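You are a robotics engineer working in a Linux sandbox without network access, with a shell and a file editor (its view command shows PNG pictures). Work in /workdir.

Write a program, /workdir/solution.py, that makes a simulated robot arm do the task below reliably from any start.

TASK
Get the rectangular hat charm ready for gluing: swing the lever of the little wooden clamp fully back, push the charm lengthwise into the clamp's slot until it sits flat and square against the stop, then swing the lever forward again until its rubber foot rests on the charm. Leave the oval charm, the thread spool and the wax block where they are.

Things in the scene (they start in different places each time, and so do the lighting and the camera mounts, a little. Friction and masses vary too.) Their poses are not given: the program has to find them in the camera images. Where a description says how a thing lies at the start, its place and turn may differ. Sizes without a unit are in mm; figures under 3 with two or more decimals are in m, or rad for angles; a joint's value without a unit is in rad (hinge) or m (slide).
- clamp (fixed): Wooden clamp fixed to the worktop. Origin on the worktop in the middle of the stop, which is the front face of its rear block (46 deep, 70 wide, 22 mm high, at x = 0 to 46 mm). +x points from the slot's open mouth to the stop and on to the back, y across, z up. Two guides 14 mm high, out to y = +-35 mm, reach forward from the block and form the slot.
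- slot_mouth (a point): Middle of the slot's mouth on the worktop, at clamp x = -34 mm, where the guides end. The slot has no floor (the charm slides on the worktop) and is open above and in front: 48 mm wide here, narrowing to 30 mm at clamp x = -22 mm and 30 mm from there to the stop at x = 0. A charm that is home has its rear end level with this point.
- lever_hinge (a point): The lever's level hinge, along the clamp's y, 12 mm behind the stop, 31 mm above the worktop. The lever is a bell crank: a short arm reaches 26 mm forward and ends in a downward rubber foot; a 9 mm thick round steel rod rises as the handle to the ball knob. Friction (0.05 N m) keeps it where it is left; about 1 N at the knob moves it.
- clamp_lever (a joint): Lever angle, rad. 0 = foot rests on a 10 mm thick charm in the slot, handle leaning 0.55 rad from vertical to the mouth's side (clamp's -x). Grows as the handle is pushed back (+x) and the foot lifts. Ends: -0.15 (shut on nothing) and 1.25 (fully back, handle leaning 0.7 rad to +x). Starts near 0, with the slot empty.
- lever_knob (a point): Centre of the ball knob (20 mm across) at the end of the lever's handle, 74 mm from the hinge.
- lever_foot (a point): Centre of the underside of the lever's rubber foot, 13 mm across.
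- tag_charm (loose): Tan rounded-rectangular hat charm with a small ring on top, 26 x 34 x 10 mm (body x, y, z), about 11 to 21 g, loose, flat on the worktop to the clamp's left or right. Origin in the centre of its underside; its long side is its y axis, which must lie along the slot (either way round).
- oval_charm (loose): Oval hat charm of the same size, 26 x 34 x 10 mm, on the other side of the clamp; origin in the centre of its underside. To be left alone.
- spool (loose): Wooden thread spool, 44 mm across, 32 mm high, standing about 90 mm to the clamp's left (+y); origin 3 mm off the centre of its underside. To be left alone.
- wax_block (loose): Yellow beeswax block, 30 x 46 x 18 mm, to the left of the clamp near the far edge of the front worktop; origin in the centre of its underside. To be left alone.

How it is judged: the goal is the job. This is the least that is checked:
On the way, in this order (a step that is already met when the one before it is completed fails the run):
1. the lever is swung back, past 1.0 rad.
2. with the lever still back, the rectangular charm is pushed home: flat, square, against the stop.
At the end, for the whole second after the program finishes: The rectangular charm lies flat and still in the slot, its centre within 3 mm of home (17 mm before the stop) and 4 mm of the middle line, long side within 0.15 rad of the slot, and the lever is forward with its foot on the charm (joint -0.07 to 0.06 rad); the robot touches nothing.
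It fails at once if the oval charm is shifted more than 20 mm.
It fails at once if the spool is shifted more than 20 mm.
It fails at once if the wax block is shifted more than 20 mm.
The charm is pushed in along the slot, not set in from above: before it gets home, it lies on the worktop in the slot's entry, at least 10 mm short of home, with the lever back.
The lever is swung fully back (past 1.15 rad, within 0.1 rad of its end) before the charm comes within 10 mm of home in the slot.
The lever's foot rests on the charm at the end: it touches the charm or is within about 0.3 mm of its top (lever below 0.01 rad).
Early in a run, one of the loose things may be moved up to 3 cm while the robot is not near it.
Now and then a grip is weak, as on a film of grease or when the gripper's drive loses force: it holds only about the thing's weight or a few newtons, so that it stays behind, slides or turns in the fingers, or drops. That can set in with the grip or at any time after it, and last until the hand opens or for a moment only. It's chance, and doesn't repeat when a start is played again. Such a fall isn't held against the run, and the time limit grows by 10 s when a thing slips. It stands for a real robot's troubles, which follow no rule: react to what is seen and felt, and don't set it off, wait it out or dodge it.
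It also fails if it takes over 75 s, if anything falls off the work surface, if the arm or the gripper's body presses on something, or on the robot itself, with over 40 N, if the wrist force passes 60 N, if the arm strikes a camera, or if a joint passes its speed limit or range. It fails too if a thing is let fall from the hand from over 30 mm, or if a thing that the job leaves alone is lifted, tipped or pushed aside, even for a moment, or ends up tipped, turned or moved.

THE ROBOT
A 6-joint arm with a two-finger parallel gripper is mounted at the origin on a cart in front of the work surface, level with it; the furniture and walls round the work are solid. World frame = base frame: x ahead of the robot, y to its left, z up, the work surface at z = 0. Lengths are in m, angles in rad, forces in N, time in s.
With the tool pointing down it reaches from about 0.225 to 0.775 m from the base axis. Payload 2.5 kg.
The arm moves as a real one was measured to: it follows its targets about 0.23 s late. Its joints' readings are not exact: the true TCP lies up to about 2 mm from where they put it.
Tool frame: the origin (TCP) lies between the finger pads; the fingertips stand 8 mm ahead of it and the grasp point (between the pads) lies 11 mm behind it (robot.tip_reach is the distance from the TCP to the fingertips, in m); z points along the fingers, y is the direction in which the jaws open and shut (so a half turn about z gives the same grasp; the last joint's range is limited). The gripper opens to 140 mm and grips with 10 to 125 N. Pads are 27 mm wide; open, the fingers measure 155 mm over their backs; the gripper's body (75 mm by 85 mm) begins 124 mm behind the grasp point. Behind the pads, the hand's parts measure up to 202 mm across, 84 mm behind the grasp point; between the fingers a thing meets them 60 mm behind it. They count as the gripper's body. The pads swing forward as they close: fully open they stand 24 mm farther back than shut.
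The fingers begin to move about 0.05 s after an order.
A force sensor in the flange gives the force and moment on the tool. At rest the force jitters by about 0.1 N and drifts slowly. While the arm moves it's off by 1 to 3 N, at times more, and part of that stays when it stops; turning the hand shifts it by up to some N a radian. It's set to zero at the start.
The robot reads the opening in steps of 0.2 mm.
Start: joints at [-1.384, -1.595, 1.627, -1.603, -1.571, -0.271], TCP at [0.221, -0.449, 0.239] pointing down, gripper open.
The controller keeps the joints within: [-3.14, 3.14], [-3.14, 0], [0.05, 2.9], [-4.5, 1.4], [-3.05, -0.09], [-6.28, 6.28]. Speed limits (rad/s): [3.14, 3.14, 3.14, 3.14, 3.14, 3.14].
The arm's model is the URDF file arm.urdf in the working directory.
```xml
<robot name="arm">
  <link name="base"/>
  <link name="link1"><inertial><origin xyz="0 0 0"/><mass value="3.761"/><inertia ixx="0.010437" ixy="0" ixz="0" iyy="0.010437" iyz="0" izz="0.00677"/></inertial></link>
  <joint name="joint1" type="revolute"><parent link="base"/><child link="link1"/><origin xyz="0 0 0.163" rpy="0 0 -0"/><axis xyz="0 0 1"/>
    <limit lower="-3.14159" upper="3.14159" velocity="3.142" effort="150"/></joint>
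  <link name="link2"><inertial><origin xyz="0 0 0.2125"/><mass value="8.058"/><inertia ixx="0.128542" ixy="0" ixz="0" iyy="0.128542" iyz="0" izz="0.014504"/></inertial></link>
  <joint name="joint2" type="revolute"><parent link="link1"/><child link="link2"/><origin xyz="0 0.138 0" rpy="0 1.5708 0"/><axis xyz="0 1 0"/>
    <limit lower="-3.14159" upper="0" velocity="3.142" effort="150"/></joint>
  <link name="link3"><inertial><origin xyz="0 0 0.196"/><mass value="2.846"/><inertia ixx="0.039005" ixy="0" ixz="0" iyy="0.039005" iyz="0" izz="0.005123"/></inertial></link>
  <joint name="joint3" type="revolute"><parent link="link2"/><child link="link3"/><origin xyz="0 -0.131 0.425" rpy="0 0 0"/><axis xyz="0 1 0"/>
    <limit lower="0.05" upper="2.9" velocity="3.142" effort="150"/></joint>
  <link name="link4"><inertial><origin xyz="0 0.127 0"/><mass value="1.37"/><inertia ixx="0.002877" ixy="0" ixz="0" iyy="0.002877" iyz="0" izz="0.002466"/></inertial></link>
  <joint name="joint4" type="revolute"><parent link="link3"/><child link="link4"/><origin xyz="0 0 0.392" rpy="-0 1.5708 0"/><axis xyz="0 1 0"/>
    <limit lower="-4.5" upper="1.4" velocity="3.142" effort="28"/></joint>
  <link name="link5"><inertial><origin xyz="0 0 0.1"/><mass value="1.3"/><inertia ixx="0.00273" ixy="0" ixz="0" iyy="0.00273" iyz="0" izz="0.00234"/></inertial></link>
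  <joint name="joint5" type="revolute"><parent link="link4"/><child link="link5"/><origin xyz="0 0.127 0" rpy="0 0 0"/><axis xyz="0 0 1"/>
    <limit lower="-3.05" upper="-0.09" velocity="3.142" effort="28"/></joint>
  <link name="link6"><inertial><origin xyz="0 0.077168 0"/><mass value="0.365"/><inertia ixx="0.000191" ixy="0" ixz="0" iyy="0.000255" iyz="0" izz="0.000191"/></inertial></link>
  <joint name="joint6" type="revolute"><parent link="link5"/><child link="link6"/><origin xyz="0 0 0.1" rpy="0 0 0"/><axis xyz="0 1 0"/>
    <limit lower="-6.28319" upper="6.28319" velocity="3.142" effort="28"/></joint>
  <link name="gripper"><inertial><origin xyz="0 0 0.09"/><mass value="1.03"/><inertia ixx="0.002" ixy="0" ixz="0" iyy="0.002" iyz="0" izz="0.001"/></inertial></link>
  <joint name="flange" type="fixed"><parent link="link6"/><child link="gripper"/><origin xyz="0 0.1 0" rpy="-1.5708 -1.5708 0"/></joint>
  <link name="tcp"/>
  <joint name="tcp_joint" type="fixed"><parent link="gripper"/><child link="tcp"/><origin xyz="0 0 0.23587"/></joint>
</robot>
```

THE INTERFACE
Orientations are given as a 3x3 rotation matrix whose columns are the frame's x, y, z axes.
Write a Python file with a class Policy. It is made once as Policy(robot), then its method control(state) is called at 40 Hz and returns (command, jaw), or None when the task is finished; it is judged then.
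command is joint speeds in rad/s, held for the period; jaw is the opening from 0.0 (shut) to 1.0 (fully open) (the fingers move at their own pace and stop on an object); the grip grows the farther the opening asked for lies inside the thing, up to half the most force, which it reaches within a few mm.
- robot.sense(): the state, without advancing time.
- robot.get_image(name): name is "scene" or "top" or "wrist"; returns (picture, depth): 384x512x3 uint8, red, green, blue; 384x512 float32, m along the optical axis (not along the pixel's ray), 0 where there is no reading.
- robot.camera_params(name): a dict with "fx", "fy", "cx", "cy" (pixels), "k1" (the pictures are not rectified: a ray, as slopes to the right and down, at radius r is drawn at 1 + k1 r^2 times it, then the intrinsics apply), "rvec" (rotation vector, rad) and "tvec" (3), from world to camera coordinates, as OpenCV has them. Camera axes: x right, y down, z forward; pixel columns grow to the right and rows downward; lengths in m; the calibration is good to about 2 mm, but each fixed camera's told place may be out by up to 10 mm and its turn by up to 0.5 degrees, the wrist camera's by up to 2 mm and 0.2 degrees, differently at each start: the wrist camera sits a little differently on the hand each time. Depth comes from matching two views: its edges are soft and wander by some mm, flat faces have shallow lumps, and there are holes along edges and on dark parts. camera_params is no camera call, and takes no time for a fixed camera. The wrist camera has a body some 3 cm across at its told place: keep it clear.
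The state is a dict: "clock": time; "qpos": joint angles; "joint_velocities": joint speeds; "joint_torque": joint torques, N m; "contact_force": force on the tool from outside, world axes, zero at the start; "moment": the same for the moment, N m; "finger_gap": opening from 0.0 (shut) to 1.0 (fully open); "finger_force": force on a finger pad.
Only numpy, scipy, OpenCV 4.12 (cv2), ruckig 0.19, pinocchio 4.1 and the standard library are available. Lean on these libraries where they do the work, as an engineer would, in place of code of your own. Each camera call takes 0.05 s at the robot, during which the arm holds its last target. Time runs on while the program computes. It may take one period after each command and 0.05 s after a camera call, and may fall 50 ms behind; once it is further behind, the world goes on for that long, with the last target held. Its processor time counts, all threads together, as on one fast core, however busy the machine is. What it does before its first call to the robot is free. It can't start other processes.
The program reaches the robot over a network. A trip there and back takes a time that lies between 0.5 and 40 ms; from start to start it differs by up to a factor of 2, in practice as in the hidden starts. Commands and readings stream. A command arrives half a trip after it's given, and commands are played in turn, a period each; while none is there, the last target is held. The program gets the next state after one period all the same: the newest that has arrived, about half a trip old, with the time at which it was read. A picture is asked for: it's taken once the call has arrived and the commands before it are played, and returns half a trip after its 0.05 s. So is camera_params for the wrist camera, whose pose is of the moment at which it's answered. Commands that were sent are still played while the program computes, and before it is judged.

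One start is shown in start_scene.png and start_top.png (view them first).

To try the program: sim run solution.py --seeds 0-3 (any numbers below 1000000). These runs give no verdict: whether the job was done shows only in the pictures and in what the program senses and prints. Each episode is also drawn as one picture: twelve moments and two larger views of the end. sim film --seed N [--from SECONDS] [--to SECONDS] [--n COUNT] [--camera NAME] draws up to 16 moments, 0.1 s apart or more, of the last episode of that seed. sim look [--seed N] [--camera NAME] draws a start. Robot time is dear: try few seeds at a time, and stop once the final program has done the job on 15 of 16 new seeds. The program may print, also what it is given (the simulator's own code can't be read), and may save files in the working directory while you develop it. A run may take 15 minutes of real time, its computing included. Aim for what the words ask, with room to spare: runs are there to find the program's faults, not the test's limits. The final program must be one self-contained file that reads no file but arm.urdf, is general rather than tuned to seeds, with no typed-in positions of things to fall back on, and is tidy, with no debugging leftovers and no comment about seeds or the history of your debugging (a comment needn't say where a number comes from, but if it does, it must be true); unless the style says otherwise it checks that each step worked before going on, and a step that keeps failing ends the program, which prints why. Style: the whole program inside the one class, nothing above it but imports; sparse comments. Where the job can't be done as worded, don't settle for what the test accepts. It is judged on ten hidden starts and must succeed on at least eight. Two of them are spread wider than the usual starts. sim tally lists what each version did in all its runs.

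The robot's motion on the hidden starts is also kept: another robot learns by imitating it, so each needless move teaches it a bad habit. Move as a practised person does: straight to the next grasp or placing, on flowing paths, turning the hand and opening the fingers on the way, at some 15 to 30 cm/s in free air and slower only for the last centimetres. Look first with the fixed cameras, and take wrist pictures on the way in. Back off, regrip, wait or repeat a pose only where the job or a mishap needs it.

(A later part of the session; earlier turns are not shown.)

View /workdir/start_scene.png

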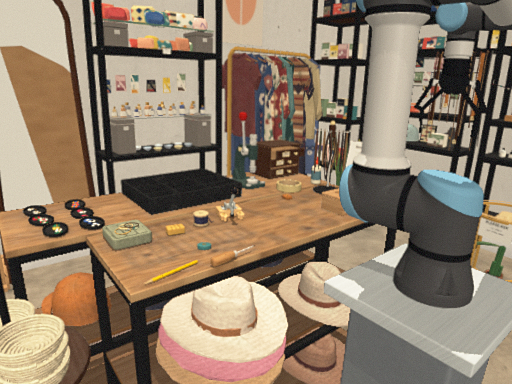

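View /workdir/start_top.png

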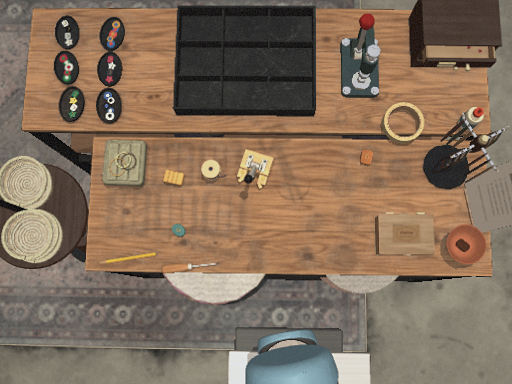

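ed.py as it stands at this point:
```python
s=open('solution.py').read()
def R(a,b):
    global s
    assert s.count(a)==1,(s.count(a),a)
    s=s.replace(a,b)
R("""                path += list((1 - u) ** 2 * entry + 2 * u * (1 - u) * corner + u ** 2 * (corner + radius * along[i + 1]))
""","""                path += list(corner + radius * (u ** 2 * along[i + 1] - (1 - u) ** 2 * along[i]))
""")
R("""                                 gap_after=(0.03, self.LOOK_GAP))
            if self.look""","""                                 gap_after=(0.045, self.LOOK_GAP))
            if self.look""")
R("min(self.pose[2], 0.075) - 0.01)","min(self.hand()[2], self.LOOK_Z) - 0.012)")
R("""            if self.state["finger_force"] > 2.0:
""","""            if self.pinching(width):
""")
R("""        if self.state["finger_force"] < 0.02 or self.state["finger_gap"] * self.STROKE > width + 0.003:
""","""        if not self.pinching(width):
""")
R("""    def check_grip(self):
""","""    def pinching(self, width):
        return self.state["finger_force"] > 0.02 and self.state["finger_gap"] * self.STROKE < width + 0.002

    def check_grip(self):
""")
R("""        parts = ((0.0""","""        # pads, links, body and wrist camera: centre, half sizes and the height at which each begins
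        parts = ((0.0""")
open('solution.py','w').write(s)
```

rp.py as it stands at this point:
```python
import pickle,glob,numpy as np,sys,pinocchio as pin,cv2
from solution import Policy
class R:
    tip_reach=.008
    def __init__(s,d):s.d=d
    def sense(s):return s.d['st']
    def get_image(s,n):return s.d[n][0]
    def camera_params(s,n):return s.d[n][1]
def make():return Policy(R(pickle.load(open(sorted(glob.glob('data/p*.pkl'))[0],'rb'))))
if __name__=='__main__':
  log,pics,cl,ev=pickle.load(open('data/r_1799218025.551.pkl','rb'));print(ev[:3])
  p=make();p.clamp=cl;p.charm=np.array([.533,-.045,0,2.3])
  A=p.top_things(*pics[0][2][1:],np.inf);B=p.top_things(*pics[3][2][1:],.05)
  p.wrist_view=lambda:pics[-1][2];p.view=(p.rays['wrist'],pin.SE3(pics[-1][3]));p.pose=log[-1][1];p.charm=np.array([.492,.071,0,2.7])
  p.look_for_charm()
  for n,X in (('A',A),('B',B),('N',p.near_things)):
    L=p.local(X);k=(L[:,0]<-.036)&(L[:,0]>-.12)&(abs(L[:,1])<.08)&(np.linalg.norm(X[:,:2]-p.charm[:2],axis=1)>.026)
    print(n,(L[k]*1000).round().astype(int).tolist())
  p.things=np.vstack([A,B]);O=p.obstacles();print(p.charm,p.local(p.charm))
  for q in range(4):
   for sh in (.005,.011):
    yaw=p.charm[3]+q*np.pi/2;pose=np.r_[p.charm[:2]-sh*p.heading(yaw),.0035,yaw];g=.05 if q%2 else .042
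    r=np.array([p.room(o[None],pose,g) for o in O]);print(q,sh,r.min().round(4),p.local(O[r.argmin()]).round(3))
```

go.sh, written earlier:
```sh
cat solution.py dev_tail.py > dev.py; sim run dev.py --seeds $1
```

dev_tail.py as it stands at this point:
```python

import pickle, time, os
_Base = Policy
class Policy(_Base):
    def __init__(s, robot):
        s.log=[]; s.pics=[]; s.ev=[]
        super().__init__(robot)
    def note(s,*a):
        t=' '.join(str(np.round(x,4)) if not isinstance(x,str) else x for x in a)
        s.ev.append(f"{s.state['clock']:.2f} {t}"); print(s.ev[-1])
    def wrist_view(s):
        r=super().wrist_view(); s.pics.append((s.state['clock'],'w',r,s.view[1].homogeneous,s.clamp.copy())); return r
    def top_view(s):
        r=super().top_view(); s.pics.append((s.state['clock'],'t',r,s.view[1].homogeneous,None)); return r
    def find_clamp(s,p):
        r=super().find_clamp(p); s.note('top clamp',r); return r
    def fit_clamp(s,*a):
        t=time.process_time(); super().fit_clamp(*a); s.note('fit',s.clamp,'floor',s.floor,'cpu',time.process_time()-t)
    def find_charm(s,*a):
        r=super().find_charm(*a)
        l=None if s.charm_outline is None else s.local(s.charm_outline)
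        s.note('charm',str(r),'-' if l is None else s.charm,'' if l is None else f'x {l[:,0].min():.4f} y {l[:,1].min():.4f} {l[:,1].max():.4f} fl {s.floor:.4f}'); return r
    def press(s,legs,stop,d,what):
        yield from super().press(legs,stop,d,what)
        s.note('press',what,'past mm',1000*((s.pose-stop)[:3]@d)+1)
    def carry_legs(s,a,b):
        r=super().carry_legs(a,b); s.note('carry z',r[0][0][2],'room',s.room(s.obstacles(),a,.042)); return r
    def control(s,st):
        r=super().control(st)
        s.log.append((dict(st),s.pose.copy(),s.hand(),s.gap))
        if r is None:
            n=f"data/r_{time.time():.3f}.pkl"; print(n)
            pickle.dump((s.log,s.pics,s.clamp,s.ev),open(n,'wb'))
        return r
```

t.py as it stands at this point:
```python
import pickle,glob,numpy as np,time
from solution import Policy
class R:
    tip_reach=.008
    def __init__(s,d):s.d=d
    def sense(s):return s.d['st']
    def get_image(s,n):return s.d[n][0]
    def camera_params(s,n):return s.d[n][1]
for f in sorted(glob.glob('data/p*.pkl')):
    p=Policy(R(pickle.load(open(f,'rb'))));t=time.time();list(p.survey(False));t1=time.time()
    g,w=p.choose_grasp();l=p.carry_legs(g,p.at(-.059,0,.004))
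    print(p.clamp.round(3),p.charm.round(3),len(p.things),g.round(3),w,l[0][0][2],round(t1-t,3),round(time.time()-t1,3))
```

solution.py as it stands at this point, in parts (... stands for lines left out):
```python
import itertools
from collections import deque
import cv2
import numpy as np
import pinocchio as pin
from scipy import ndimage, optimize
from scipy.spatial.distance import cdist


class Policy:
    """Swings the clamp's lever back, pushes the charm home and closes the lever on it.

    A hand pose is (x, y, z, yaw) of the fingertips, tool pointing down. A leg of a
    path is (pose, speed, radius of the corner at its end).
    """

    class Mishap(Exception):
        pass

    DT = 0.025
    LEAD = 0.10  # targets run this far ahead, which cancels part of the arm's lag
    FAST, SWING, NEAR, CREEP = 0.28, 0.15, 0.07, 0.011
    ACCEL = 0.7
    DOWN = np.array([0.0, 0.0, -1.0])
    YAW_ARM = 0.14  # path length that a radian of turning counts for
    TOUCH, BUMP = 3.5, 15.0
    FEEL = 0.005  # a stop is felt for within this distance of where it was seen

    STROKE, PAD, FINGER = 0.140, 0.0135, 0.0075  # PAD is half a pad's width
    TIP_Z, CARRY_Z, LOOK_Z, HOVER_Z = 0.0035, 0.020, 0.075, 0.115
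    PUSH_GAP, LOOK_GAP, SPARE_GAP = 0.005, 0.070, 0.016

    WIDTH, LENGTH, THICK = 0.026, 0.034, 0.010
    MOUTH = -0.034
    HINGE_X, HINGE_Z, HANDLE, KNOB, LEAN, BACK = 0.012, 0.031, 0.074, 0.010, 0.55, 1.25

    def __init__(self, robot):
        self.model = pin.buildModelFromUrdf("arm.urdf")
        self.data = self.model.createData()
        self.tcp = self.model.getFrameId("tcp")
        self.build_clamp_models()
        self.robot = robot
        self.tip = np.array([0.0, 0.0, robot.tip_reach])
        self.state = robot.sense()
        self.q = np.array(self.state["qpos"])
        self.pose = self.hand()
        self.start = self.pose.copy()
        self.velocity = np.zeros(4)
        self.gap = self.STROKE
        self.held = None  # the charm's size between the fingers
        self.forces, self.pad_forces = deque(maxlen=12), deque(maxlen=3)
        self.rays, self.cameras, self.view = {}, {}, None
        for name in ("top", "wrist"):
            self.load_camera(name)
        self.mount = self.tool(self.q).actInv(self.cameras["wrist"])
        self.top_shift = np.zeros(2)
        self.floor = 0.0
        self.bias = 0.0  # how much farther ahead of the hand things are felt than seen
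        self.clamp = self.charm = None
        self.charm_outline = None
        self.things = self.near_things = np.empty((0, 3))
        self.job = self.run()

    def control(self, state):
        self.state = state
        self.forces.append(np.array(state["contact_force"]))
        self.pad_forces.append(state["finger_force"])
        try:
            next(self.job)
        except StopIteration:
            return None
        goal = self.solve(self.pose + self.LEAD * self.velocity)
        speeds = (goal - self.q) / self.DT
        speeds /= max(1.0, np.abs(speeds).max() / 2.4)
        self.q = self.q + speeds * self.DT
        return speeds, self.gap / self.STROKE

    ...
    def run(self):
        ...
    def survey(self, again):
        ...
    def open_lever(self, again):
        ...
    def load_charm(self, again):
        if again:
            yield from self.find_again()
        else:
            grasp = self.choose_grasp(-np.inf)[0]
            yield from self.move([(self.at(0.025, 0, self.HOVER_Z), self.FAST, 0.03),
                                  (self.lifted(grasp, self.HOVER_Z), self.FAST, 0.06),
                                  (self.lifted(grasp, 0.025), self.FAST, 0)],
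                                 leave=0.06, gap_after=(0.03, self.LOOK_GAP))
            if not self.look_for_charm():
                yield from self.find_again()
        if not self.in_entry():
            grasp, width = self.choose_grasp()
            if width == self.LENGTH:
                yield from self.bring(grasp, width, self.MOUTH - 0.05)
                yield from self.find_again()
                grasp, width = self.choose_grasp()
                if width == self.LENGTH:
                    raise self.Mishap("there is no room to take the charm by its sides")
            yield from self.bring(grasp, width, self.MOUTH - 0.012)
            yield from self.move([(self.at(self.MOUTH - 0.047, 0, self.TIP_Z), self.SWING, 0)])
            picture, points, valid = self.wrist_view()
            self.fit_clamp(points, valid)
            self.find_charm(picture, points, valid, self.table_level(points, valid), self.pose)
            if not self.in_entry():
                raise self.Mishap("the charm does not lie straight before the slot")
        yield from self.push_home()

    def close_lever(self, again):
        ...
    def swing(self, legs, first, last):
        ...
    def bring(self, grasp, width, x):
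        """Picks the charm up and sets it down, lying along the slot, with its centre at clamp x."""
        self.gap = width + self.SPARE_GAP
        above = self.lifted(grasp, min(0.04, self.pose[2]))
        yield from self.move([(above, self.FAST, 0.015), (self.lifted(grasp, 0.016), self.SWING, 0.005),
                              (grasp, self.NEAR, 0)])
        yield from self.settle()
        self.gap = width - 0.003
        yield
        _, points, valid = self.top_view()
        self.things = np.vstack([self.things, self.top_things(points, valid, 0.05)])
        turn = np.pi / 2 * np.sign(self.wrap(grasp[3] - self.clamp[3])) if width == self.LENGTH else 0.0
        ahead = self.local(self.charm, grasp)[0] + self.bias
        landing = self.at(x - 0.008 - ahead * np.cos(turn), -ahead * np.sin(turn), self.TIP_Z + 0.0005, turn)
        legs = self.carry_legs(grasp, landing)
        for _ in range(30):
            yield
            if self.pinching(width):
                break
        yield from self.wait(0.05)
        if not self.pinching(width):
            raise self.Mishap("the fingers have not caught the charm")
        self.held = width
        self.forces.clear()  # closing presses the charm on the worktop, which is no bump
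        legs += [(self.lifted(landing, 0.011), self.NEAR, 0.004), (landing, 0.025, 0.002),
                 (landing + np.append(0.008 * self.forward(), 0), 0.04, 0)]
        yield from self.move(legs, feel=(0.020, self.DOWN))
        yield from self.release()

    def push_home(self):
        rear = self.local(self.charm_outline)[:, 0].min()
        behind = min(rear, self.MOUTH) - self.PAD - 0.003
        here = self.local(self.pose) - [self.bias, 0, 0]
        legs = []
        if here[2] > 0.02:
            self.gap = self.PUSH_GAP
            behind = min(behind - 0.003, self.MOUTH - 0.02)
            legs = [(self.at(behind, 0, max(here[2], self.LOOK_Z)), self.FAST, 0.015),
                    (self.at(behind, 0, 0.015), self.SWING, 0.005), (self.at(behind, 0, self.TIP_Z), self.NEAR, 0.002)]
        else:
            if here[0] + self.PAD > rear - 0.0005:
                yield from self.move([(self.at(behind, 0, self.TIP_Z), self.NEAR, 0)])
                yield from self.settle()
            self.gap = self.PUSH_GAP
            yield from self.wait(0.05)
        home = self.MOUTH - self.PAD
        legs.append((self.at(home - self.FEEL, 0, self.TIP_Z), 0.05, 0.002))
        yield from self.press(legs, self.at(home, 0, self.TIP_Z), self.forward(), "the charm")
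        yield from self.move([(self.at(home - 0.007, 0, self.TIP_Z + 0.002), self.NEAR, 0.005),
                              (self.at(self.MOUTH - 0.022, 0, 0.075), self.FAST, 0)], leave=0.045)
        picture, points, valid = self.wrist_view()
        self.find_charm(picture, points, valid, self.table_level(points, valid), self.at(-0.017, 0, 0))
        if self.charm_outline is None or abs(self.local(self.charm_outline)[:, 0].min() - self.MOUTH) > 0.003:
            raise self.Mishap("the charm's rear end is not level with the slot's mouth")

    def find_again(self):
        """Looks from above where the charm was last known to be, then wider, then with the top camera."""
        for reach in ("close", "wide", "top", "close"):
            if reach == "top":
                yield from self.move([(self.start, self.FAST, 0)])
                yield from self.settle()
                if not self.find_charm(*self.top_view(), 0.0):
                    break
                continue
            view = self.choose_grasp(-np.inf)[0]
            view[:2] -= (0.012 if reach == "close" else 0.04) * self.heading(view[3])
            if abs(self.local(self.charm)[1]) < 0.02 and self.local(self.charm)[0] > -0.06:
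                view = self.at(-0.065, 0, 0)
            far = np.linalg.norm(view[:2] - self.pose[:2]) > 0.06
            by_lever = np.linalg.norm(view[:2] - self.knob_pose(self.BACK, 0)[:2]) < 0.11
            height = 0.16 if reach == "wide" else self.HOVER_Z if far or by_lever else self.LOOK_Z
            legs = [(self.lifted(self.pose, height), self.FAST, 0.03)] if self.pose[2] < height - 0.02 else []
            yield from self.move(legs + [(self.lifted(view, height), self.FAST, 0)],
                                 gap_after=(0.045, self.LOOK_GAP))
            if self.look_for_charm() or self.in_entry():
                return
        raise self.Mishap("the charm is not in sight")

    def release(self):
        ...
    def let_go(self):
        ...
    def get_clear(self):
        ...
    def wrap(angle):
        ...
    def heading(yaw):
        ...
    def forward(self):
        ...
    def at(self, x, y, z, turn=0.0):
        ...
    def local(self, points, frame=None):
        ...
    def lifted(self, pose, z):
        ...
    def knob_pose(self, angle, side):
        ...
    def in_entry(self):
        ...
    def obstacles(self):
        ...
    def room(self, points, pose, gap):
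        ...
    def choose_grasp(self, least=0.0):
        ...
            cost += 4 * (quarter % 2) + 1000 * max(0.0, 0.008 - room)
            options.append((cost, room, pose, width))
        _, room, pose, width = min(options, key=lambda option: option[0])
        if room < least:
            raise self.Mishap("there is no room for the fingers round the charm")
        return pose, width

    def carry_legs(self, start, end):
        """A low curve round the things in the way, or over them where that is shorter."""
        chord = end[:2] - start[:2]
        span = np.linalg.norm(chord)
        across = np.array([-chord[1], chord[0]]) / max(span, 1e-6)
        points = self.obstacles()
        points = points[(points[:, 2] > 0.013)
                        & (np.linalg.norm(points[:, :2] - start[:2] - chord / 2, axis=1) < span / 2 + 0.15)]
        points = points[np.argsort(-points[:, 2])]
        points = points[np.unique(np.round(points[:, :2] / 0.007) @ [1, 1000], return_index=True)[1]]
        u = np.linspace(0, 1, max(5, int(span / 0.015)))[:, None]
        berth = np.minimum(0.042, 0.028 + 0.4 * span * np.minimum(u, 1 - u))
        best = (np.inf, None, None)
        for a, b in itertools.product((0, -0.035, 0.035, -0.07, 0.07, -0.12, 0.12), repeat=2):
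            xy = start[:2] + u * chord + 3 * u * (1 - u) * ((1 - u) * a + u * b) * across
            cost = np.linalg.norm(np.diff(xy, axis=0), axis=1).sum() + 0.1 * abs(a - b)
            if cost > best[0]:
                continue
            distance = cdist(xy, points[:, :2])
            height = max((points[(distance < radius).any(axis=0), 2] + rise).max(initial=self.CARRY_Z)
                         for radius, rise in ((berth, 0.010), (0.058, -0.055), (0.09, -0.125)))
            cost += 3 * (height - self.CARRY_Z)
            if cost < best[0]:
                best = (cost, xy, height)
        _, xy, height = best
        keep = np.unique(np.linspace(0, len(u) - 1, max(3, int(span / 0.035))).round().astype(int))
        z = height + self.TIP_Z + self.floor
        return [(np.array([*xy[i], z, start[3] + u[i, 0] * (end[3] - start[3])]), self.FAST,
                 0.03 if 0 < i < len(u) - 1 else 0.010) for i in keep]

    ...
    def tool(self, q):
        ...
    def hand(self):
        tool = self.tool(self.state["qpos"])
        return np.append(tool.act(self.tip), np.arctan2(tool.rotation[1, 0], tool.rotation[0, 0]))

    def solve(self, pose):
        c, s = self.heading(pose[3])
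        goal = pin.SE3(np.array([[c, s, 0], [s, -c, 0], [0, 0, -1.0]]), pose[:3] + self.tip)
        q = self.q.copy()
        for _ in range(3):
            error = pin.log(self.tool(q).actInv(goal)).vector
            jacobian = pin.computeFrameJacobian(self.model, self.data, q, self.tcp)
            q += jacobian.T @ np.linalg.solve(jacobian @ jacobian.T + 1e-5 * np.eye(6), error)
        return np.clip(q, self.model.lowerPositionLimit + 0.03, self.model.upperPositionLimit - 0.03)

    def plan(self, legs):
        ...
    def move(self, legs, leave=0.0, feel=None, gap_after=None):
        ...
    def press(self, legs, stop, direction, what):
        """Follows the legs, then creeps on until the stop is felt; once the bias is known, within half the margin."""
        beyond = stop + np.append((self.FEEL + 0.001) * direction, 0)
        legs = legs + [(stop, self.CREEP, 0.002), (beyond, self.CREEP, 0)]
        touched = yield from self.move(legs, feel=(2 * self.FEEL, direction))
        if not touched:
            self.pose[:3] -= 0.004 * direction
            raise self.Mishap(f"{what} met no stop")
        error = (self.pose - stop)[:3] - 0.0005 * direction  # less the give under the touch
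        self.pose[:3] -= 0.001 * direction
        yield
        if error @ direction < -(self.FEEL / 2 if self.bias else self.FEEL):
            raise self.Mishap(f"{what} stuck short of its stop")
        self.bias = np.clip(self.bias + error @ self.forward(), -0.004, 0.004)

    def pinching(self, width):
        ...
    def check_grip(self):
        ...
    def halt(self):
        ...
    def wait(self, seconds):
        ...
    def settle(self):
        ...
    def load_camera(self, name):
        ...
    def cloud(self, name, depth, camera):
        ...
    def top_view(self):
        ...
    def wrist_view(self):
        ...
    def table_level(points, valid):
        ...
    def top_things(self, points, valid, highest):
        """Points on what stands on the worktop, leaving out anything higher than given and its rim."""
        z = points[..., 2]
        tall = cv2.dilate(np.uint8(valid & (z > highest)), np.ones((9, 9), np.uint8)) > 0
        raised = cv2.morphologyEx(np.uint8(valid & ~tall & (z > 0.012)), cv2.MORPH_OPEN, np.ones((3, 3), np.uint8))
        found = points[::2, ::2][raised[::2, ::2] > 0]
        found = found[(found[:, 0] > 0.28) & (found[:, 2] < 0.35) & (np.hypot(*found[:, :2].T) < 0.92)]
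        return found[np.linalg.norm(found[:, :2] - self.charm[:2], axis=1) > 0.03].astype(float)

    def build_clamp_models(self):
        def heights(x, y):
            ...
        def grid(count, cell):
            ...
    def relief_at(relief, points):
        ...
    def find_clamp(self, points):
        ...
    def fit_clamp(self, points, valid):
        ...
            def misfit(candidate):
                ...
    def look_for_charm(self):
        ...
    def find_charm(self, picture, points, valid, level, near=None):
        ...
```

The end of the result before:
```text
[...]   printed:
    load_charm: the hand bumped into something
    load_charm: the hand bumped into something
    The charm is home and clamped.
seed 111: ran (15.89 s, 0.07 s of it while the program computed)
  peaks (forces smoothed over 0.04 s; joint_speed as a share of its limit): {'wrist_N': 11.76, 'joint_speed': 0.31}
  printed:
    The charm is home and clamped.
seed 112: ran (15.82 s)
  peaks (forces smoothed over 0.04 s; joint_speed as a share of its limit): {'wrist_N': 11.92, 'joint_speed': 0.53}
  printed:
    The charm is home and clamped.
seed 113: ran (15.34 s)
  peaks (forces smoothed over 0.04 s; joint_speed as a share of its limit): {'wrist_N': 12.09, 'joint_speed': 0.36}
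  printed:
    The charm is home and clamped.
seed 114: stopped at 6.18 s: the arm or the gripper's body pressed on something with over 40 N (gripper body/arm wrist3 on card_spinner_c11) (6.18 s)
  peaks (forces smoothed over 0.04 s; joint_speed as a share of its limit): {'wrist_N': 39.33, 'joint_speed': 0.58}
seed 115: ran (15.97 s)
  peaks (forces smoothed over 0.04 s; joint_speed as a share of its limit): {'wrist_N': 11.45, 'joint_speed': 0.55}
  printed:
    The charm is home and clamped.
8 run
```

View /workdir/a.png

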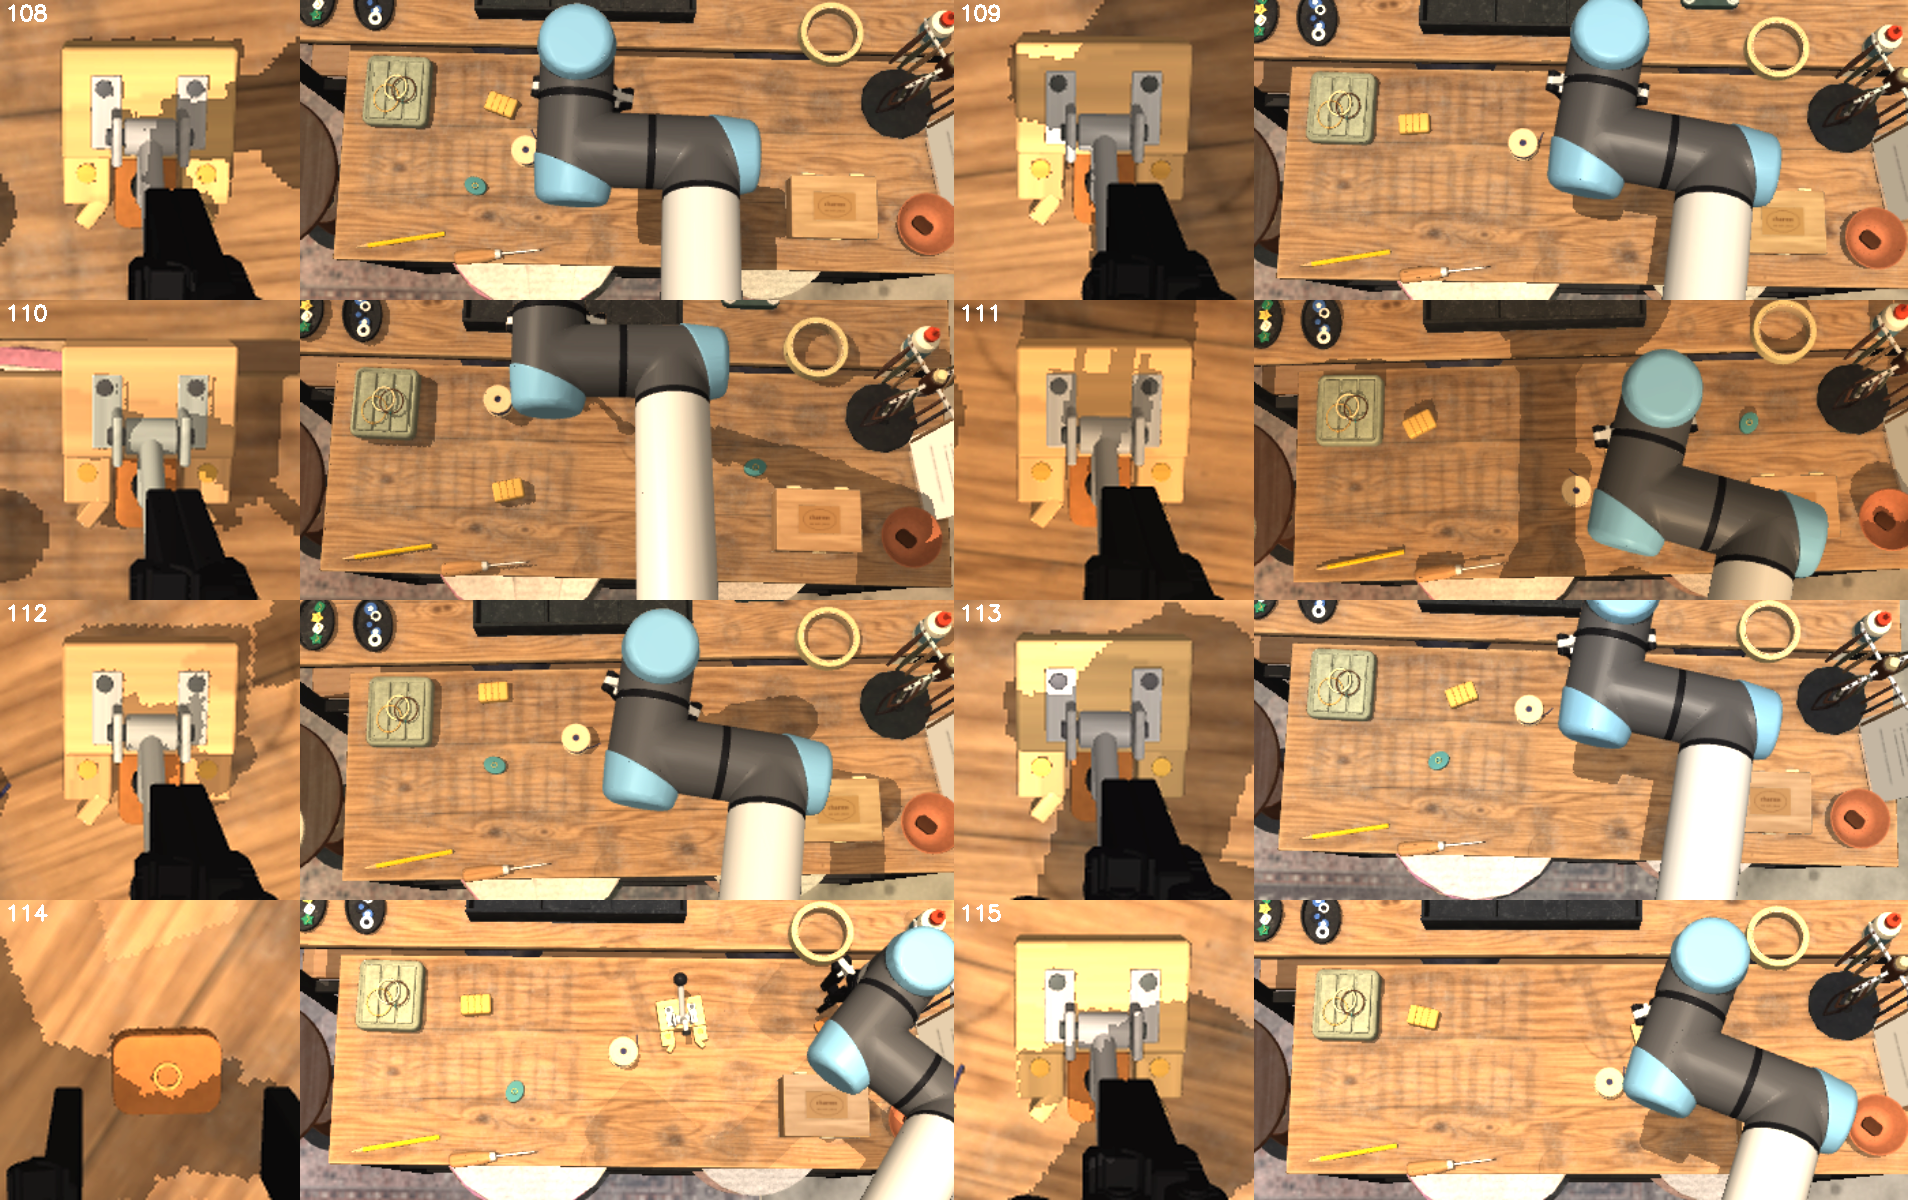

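```bash
cd /workdir; sim film --seed 114 --camera wrist --from 4.6 --to 6.2 --n 8;  sim film --seed 110 --camera wrist --from 5.5 --to 16 --n 16; sim look --seed 114 --camera top; sim look --seed 114 --camera scene; sed -i 's/r=super().control(st)\n//' dev_tail.py; cat >> dev_tail.py <<'E'
    def choose_grasp(s,*a):
        r=super().choose_grasp(*a); s.note('grasp',r[0],r[1],'room',s.room(s.obstacles(),r[0],r[1]+.016))
        pickle.dump((s.log,s.pics,s.clamp,s.ev,s.things,s.near_things),open(f'data/g_{s.start[0]*0+s.clamp[0]:.3f}.pkl','wb')); return r
E
sh go.sh 110; sh go.sh 114
```

View /workdir/pics/film_31_114.png

```text
picture: /workdir/pics/part_2_114.png
picture: /workdir/pics/part_3_110.png
picture: /workdir/pics/look_25.png
picture: /workdir/pics/look_26.png
seed 110: ran (23.88 s)
  peaks (forces smoothed over 0.04 s; joint_speed as a share of its limit): {'wrist_N': 14.48, 'joint_speed': 0.64}
  printed:
    0.00 top clamp [ 0.613  0.15   0.    -0.   ]
    0.00 charm True [0.4517 0.2999 0.     0.0273] x -0.1769 y 0.1369 0.1628 fl 0.0000
    2.68 fit [ 0.6168  0.1445  0.     -0.0059] floor 0.0006 cpu 0.0579
    4.61 press the lever past mm 0.2399
    4.61 grasp [0.4502 0.2943 0.0041 0.0273] 0.026 room 0.0208
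    6.08 charm True [0.4755 0.2775 0.     3.0519] x -0.1596 y 0.1178 0.1461 fl -0.0001
    6.08 grasp [0.4857 0.2766 0.0034 3.0519] 0.026 room 0.0092
    8.52 carry z 0.0234 room 0.0092
    12.02 fit [ 0.6162  0.1445  0.     -0.0097] floor 0.0008 cpu 0.0479
    12.02 charm True [0.5675 0.1451 0.     3.1364] x -0.0662 y -0.0132 0.0134 fl 0.0008
    13.42 press the charm past mm 0.5823
    load_charm: the hand bumped into something
    13.57 grasp [ 0.5573  0.1451  0.0043 -0.0052] 0.026 room 0.0107
    14.39 charm True [0.5977 0.1444 0.     3.1388] x -0.0348 y -0.0132 0.0126 fl 0.0006
    16.07 press the charm past mm 0.5278
    load_charm: the hand bumped into something
    16.20 grasp [ 0.5826  0.1445  0.0041 -0.0028] 0.026 room -0.008
    17.02 charm True [0.5973 0.1444 0.     3.1388] x -0.0353 y -0.0132 0.0126 fl 0.0006
    18.68 press the charm past mm 0.4591
    19.05 charm True [0.5973 0.1448 0.     3.1404] x -0.0352 y -0.0130 0.0132 fl 0.0006
    21.93 press the lever past mm 0.4047
    The charm is home and clamped.
    data/r_1799219069.277.pkl
seed 110 drawn, picture: /workdir/pics/film_39_110.png
1 run
seed 114: stopped at 6.18 s: the arm or the gripper's body pressed on something with over 40 N (gripper body/arm wrist3 on card_spinner_c11) (6.18 s)
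  peaks (forces smoothed over 0.04 s; joint_speed as a share of its limit): {'wrist_N': 39.33, 'joint_speed': 0.58}
  printed:
    0.00 top clamp [ 0.523  -0.036   0.      0.2618]
    0.00 charm True [ 0.5189 -0.2544  0.      0.5645] x -0.0786 y -0.2253 -0.1943 fl 0.0000
    1.98 fit [ 0.5332 -0.0309  0.      0.1567] floor -0.0012 cpu 0.0595
    3.88 press the lever past mm -0.6595
    3.88 grasp [ 0.5324 -0.2545  0.0023  2.1353] 0.034 room 0.0049
    5.81 charm True [ 0.5331 -0.2502  0.      0.5421] x -0.0535 y -0.2340 -0.1998 fl -0.0012
    5.81 grasp [ 0.5363 -0.2555  0.0023  2.1129] 0.034 room 0.0023
seed 114 drawn, picture: /workdir/pics/film_40_114.png
1 run
```

```text
The path /workdir/pics/film_31_114.png does not exist. Please provide a valid path.
```

```bash
cd /workdir; python3 pl.py data/r_1799219069.277.pkl 13.2 13.75; ls data/g*; python3 - <<'E'
import cv2,numpy as np,pickle
a=cv2.imread('pics/look_25.png')[60:260,312:512];b=cv2.imread('pics/look_26.png')[100:250,250:400]
log,pics,cl,ev,th,nt=pickle.load(open('data/g_0.533.pkl','rb'))
w=[p[2][0][...,::-1] for p in pics]
im=np.full((600,600,3),255,'u1')
for P,r in ((th,3),):
  for p in P[np.argsort(P[:,2])]:
    c=cv2.applyColorMap(np.uint8([[min(255,p[2]/.3*255)]]),cv2.COLORMAP_TURBO)[0,0].tolist();cv2.circle(im,(int((-.1-p[1])*1500),int((.75-p[0])*1500)),r,c,-1)
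cv2.circle(im,(int((-.1+.25)*1500),int((.75-.533)*1500)),20,(0,0,0),2)
cv2.imwrite('a.png',np.vstack([np.hstack([cv2.resize(a,(600,600),interpolation=cv2.INTER_CUBIC),cv2.resize(b,(600,600),interpolation=cv2.INTER_CUBIC),im]),np.hstack([cv2.resize(w[-1],(800,600)),cv2.resize(cv2.imread('pics/film_40_114.png')[675:],(1000,600))])]))
E
```

View /workdir/a.png

```text
13.217 [-48.8   0.    4.3] [0.6 3.2 0.2] 0.03 5.1 5.0
13.242 [-48.5   0.    4.3] [ 0.5  3.5 -0.2] 0.04 5.1 5.0
13.267 [-48.3   0.    4.3] [0.5 3.5 0.1] 0.04 5.1 5.0
13.292 [-48.    0.    4.3] [0.1 3.4 0.3] 0.04 5.1 5.0
13.317 [-47.7   0.    4.3] [ 0.6  3.4 -0.1] 0.04 5.1 5.0
13.342 [-47.4   0.    4.3] [ 0.3  3.5 -0.3] 0.05 5.1 5.0
13.367 [-47.2   0.    4.3] [-3.7  3.5  2.6] 2.02 5.1 5.0
13.392 [-47.2   0.    4.2] [-6.4  2.9  5.2] 3.33 5.1 5.0
13.417 [-47.1   0.    4.2] [-8.8  2.6  7.4] 4.54 5.1 5.0
13.442 [-47.    0.    4.2] [-11.1   2.4   9.4] 5.77 5.1 5.0
13.467 [-47.    0.    4.2] [-11.2   2.6  10. ] 6.07 5.1 5.0
13.492 [-47.1   0.    4.2] [-8.8  2.5  8.3] 4.69 5.1 5.0
13.517 [-47.2   0.    4.3] [-4.   3.1  3.5] 2.29 5.1 5.0
13.542 [-47.3   0.    4.4] [ 0.6  3.6 -0.1] 0.06 5.1 5.0
13.567 [-47.5   0.    4.6] [ 0.9  3.6 -0.3] 0.0 5.1 5.0
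13.592 [-47.7  -0.    4.8] [0.6 3.7 0.1] 0.0 5.1 5.0
13.617 [-47.9  -0.    5. ] [0.4 3.6 0.1] 0.0 5.1 5.0
13.642 [-48.2  -0.    5.2] [0.6 3.3 0.1] 0.0 5.1 5.0
13.667 [-48.4  -0.1   5.5] [ 0.6  3.1 -0.3] 0.0 5.1 5.0
13.692 [-48.6  -0.1   6. ] [ 0.6  2.8 -0.4] 0.0 5.1 5.0
13.717 [-48.8  -0.1   6.7] [ 0.3  3.4 -1. ] 0.0 5.1 5.0
13.742 [-48.9  -0.1   7.7] [ 0.4  3.5 -0.7] 0.0 5.1 5.0
data/g_0.533.pkl
data/g_0.616.pkl
data/g_0.617.pkl
```

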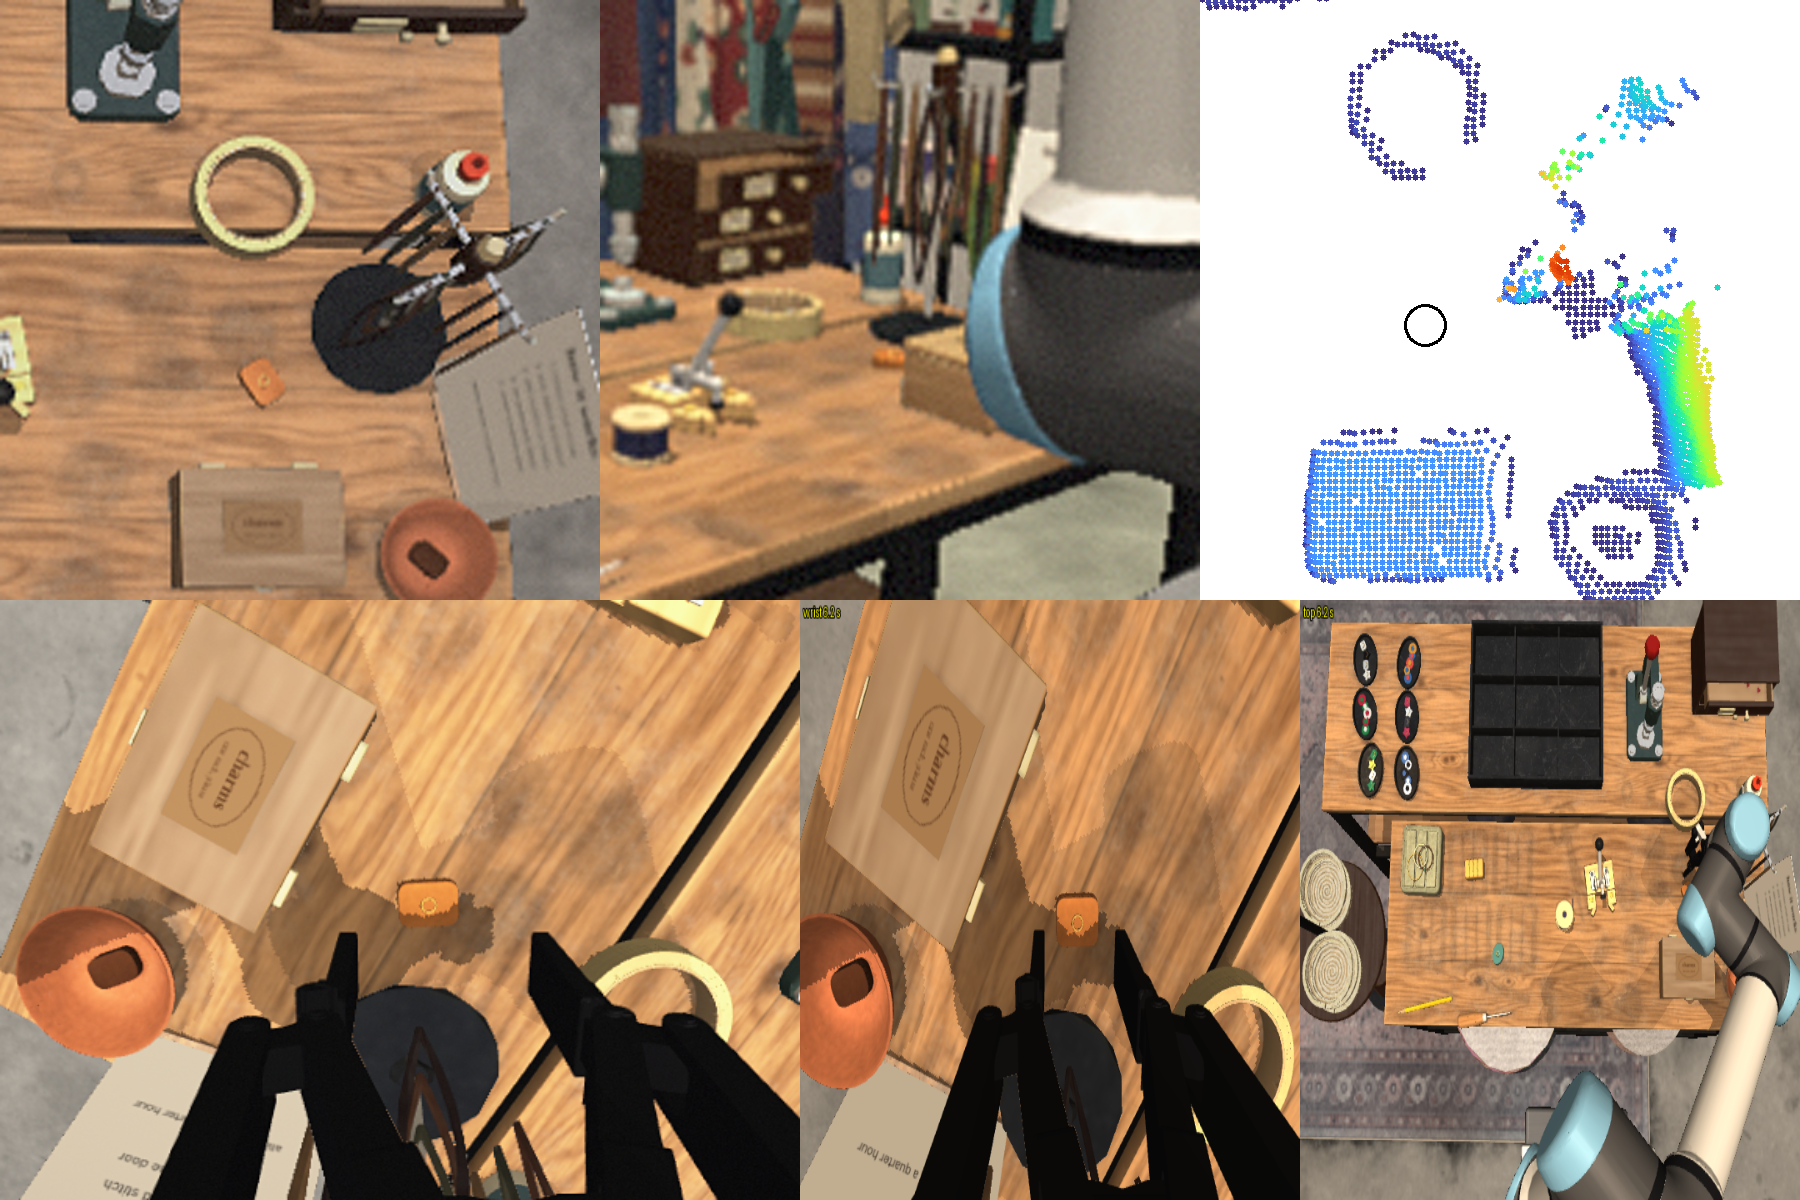

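```bash
cd /workdir; cp solution.py v1.py; cat > ed.py <<'E'
s=open('solution.py').read()
def R(a,b):
    global s
    assert s.count(a)==1,(s.count(a),a)
    s=s.replace(a,b)
R("""tool pointing down. A leg of a
    path is (pose, speed, radius of the corner at its end).""","""tool pointing down; near tall things the
    hand also tilts about its jaw axis. A leg of a path is (pose, speed, radius of the corner at its end).""")
R("    PUSH_GAP, LOOK_GAP","    TALL, TALL_BERTH = 0.12, 0.02  # thin parts of tall things show poorly in depth\n    PUSH_GAP, LOOK_GAP")
R("""        self.pose = self.hand()
        self.start""","""        self.tilt = self.tilt_goal = 0.0
        self.pose = self.hand()
        self.start""")
R("""        goal = self.solve(""","""        self.tilt += np.clip(0.2 * (self.tilt_goal - self.tilt), -0.012, 0.012)
        goal = self.solve(""")
R("""            grasp = self.choose_grasp(-np.inf)[0]
            yield from self.move([(self.at(0.025""","""            grasp, _ = self.choose_grasp(-np.inf)
            yield from self.move([(self.at(0.025""")
R("""            if width == self.LENGTH:
                yield from self.bring(grasp""","""            if width == self.LENGTH or self.tilt_goal:
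                yield from self.bring(grasp""")
R("""                if width == self.LENGTH:
                    raise""","""                if width == self.LENGTH or self.tilt_goal:
                    raise""")
R("""        above = self.lifted(grasp, min(0.04, self.pose[2]))
        yield from self.move([(above, self.FAST, 0.015), (self.lifted(grasp, 0.016), self.SWING, 0.005),
                              (grasp, self.NEAR, 0)])
""","""        above = self.lifted(grasp, min(0.04, self.pose[2]))
        yield from self.move(self.turning_legs(grasp) + [
            (above, self.FAST, 0.015), (self.lifted(grasp, 0.016), self.SWING, 0.005), (grasp, self.NEAR, 0)])
""")
R("""    def push_home(self):
""","""    def push_home(self):
        self.tilt_goal = 0.0
""")
R("""                yield from self.move([(self.start, self.FAST, 0)])
""","""                aside = self.at(-0.085, 0, self.start[2])
                yield from self.move([(aside, self.FAST, 0.08), (self.start, self.FAST, 0)])
""")
R("view = self.choose_grasp(-np.inf)[0]\n            view[:2] -= (0.012 if reach == \"close\" else 0.04) * self.heading(view[3])\n",
"""view, _ = self.choose_grasp(-np.inf)
            if self.away_from_tall(view) is None:
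                view[:2] -= (0.012 if reach == "close" else 0.04) * self.heading(view[3])
""")
R("""            yield from self.move(legs + [(self.lifted(view, height), self.FAST, 0)],
""","""            legs += [(self.lifted(pose, height), speed, radius) for pose, speed, radius in self.turning_legs(view)]
            yield from self.move(legs + [(self.lifted(view, height), self.FAST, 0)],
""")
a=s.index("    def room(");b=s.index("    def carry_legs")
s=s[:a]+'''    def away_from_tall(self, pose):
        """The level direction away from the nearest tall thing, or None if there is none close by."""
        offsets = pose[:2] - self.things[self.things[:, 2] > self.TALL, :2]
        distances = np.linalg.norm(offsets, axis=1)
        return offsets[distances.argmin()] / distances.min() if distances.min(initial=1.0) < 0.12 else None

    def turning_legs(self, goal):
        """Steps aside from a tall thing if the hand still has to turn or tilt next to it."""
        away = self.away_from_tall(goal)
        if away is None or (abs(goal[3] - self.pose[3]) < 0.35 and abs(self.tilt_goal - self.tilt) < 0.03):
            return []
        spot = goal[:2] + 0.07 * away
        z = max(self.pose[2], self.HOVER_Z)
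        return [(np.array([*spot, z, yaw]), self.SWING, 0.02) for yaw in (self.pose[3], goal[3])]

    def room(self, points, pose, gap, tilt):
        """Least sideways distance from the points to the hand as it comes down to the pose."""
        x, y, z = self.local(points, pose).T
        berth = np.where(points[:, 2] > self.TALL, self.TALL_BERTH, 0.0)
        z = z - np.linspace(0, self.HOVER_Z, 5)[:, None]
        x, z = x * np.cos(tilt) - z * np.sin(tilt), x * np.sin(tilt) + z * np.cos(tilt)
        # pads, links, body and wrist camera: centre, half sizes, and heights above the fingertips
        parts = ((0.0, 0.0, self.PAD, gap / 2 + self.FINGER, -0.01, 0.07),
                 (0.0, 0.0, 0.020, gap / 2 + 0.034, 0.058, 0.18), (0.0, 0.0, 0.047, 0.050, 0.125, 0.5),
                 (*self.mount.translation[:2] * [1, -1], 0.03, 0.04, 0.185, 0.27))
        return min((np.maximum(np.abs(x - cx) - hx, np.abs(y - cy) - hy) - berth)[(z > low) & (z < high)].min(initial=1)
                   for cx, cy, hx, hy, low, high in parts)

    def choose_grasp(self, least=0.0):
        """The grasp with room that needs least turning: upright across the charm, else along it or tilted."""
        points = self.obstacles()
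        points = points[np.linalg.norm(points[:, :2] - self.charm[:2], axis=1) < 0.22]
        holds = [(shift, 0.0) for shift in (0.005, 0.010, 0.015)]
        holds += [(np.sign(tilt) * 0.006, tilt) for tilt in (-0.28, -0.16, 0.16, 0.28)]
        options = []
        for quarter, (shift, tilt) in itertools.product(range(4), holds):
            yaw = self.clamp[3] + self.wrap(self.charm[3] + quarter * np.pi / 2 - self.clamp[3])
            xy = self.charm[:2] + (self.bias - shift) * self.heading(yaw)
            effort = (abs(yaw - self.clamp[3]) + abs(yaw - self.pose[3])) / 2 + 100 * abs(shift)
            effort += 4 * bool(quarter % 2 or tilt) + 5 * abs(tilt)
            options.append((effort, np.array([*xy, self.TIP_Z + self.floor, yaw]),
                            self.LENGTH if quarter % 2 else self.WIDTH, tilt))
        best = (np.inf,)
        for effort, pose, width, tilt in sorted(options, key=lambda option: option[0]):
            if effort < best[0]:
                room = self.room(points, pose, width + self.SPARE_GAP, tilt)
                cost = effort + 1000 * max(0.0, 0.008 - room)
                best = (cost, room, pose, width, tilt) if cost < best[0] else best
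        _, room, pose, width, tilt = best
        if room < least:
            raise self.Mishap("there is no room for the hand round the charm")
        self.tilt_goal = tilt
        return pose, width

'''+s[b:]
R("""            height = max((points[(distance < radius).any(axis=0), 2] + rise).max(initial=self.CARRY_Z)
                         for radius, rise in ((berth, 0.010), (0.058, -0.055), (0.09, -0.125)))
            cost += 3 * (height - self.CARRY_Z)
""","""            height = max((points[(distance < radius).any(axis=0) & ~tall, 2] + rise).max(initial=self.CARRY_Z)
                         for radius, rise in ((berth, 0.010), (0.058, -0.055)))
            to_tall = distance[:, tall].min(axis=1, initial=0.15)
            cost += 3 * (height - self.CARRY_Z) + 10 * (to_tall[0] - to_tall.min())
""")
R("""        u = np.linspace(0, 1, max(5""","""        tall = points[:, 2] > self.TALL
        u = np.linspace(0, 1, max(5""")
R("""        return np.append(tool.act(self.tip), np.arctan2(tool.rotation[1, 0], tool.rotation[0, 0]))
""","""        tip = tool.act(self.tip) + self.PAD * abs(np.sin(self.tilt)) * self.DOWN
        return np.append(tip, np.arctan2(tool.rotation[1, 0], tool.rotation[0, 0]))
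""")
R("""        c, s = self.heading(pose[3])
        goal = pin.SE3(np.array([[c, s, 0], [s, -c, 0], [0, 0, -1.0]]), pose[:3] + self.tip)
""","""        rotation = pin.rpy.rpyToMatrix(np.pi, self.tilt, pose[3])
        goal = pin.SE3(rotation, pose[:3] - rotation @ self.tip - self.PAD * abs(np.sin(self.tilt)) * self.DOWN)
""")
R("""        self.pose[:3] -= 0.001 * direction
        yield
""","""        self.pose[:3] -= 0.001 * direction
        self.forces.clear()
        yield
""")
R("""        found = points[::2, ::2][raised[::2, ::2] > 0]
""","""        found = np.vstack([points[::2, ::2][raised[::2, ::2] > 0], points[valid & ~tall & (z > self.TALL)][::2]])
""")
s=s.replace("tall = cv2.dilate","above = cv2.dilate").replace("valid & ~tall","valid & ~above")
open('solution.py','w').write(s)
d=open('dev_tail.py').read()
d=d.replace("'room',s.room(s.obstacles(),a,.042)","").replace("r[1]+.016))","r[1]+.016,s.tilt_goal),'tilt',s.tilt_goal)")
open('dev_tail.py','w').write(d)
E
python3 ed.py; awk 'length>120' solution.py; cat > t2.py <<'E'
from rp import *
import time
# grasp choice for charm places near the stand, on every saved top view
for f in sorted(glob.glob('data/p*.pkl')):
    p=Policy(R(pickle.load(open(f,'rb'))));list(p.survey(False));p.pose=p.at(0,0,.1)
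    T=p.things[p.things[:,2]>.12];print(len(p.things),'tall in work area',((T[:,0]<.68)&(T[:,1]>-.27)).sum(),end=' | ')
    for x,y in((.533,-.25),(.6,-.24),(.6,-.2),(.55,-.17)):
      for yaw in (.54,1.3,2.1):
        p.charm=np.array([x,y,0,yaw]);t=time.time();g,w=p.choose_grasp(-9);t=time.time()-t
        print('%d/%.2f/%d'%(w*1e3,p.tilt_goal,1e3*p.room(p.obstacles(),g,w+.016,p.tilt_goal)),end=' ')
      print('(%dms)'%(t*1e3),end=' ')
    print()
E
python3 t2.py
```

```text
6074 tall in work area 0 | 34/-0.28/7 34/0.28/4 26/-0.28/11 (10ms) 26/0.16/7 26/0.16/10 34/0.28/7 (12ms) 26/0.00/6 26/0.00/20 26/0.00/7 (4ms) 26/0.00/38 26/0.00/41 26/0.00/11 (2ms) 
6496 tall in work area 0 | 34/0.28/12 26/0.28/5 26/0.28/12 (17ms) 26/0.16/7 26/0.16/3 34/0.16/8 (6ms) 26/0.00/8 26/0.00/6 26/0.00/14 (3ms) 26/0.00/29 26/0.00/46 26/0.00/18 (3ms) 
6403 tall in work area 0 | 34/0.28/12 26/0.28/2 26/0.28/14 (14ms) 26/0.16/8 26/0.16/13 34/0.16/6 (13ms) 26/0.00/8 26/0.00/21 26/0.00/9 (3ms) 26/0.00/35 26/0.00/42 26/0.00/13 (2ms) 
6094 tall in work area 0 | 34/0.16/6 26/0.28/5 26/0.28/7 (27ms) 26/0.16/7 26/0.16/13 34/0.16/8 (9ms) 26/0.00/9 26/0.00/23 26/0.00/10 (2ms) 26/0.00/11 26/0.00/31 26/0.00/6 (3ms) 
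6130 tall in work area 0 | 34/0.28/14 34/-0.28/2 26/0.28/16 (15ms) 26/0.16/10 26/0.16/7 34/0.16/10 (7ms) 26/0.00/10 26/0.00/17 26/0.00/8 (2ms) 26/0.00/39 26/0.00/41 26/0.00/15 (3ms) 
6714 tall in work area 0 | 34/0.28/10 26/0.28/6 26/0.28/10 (18ms) 26/0.16/16 26/0.16/12 34/0.16/15 (8ms) 26/0.00/8 26/0.00/8 26/0.00/17 (2ms) 26/0.00/30 26/0.00/50 26/0.00/25 (2ms)
```

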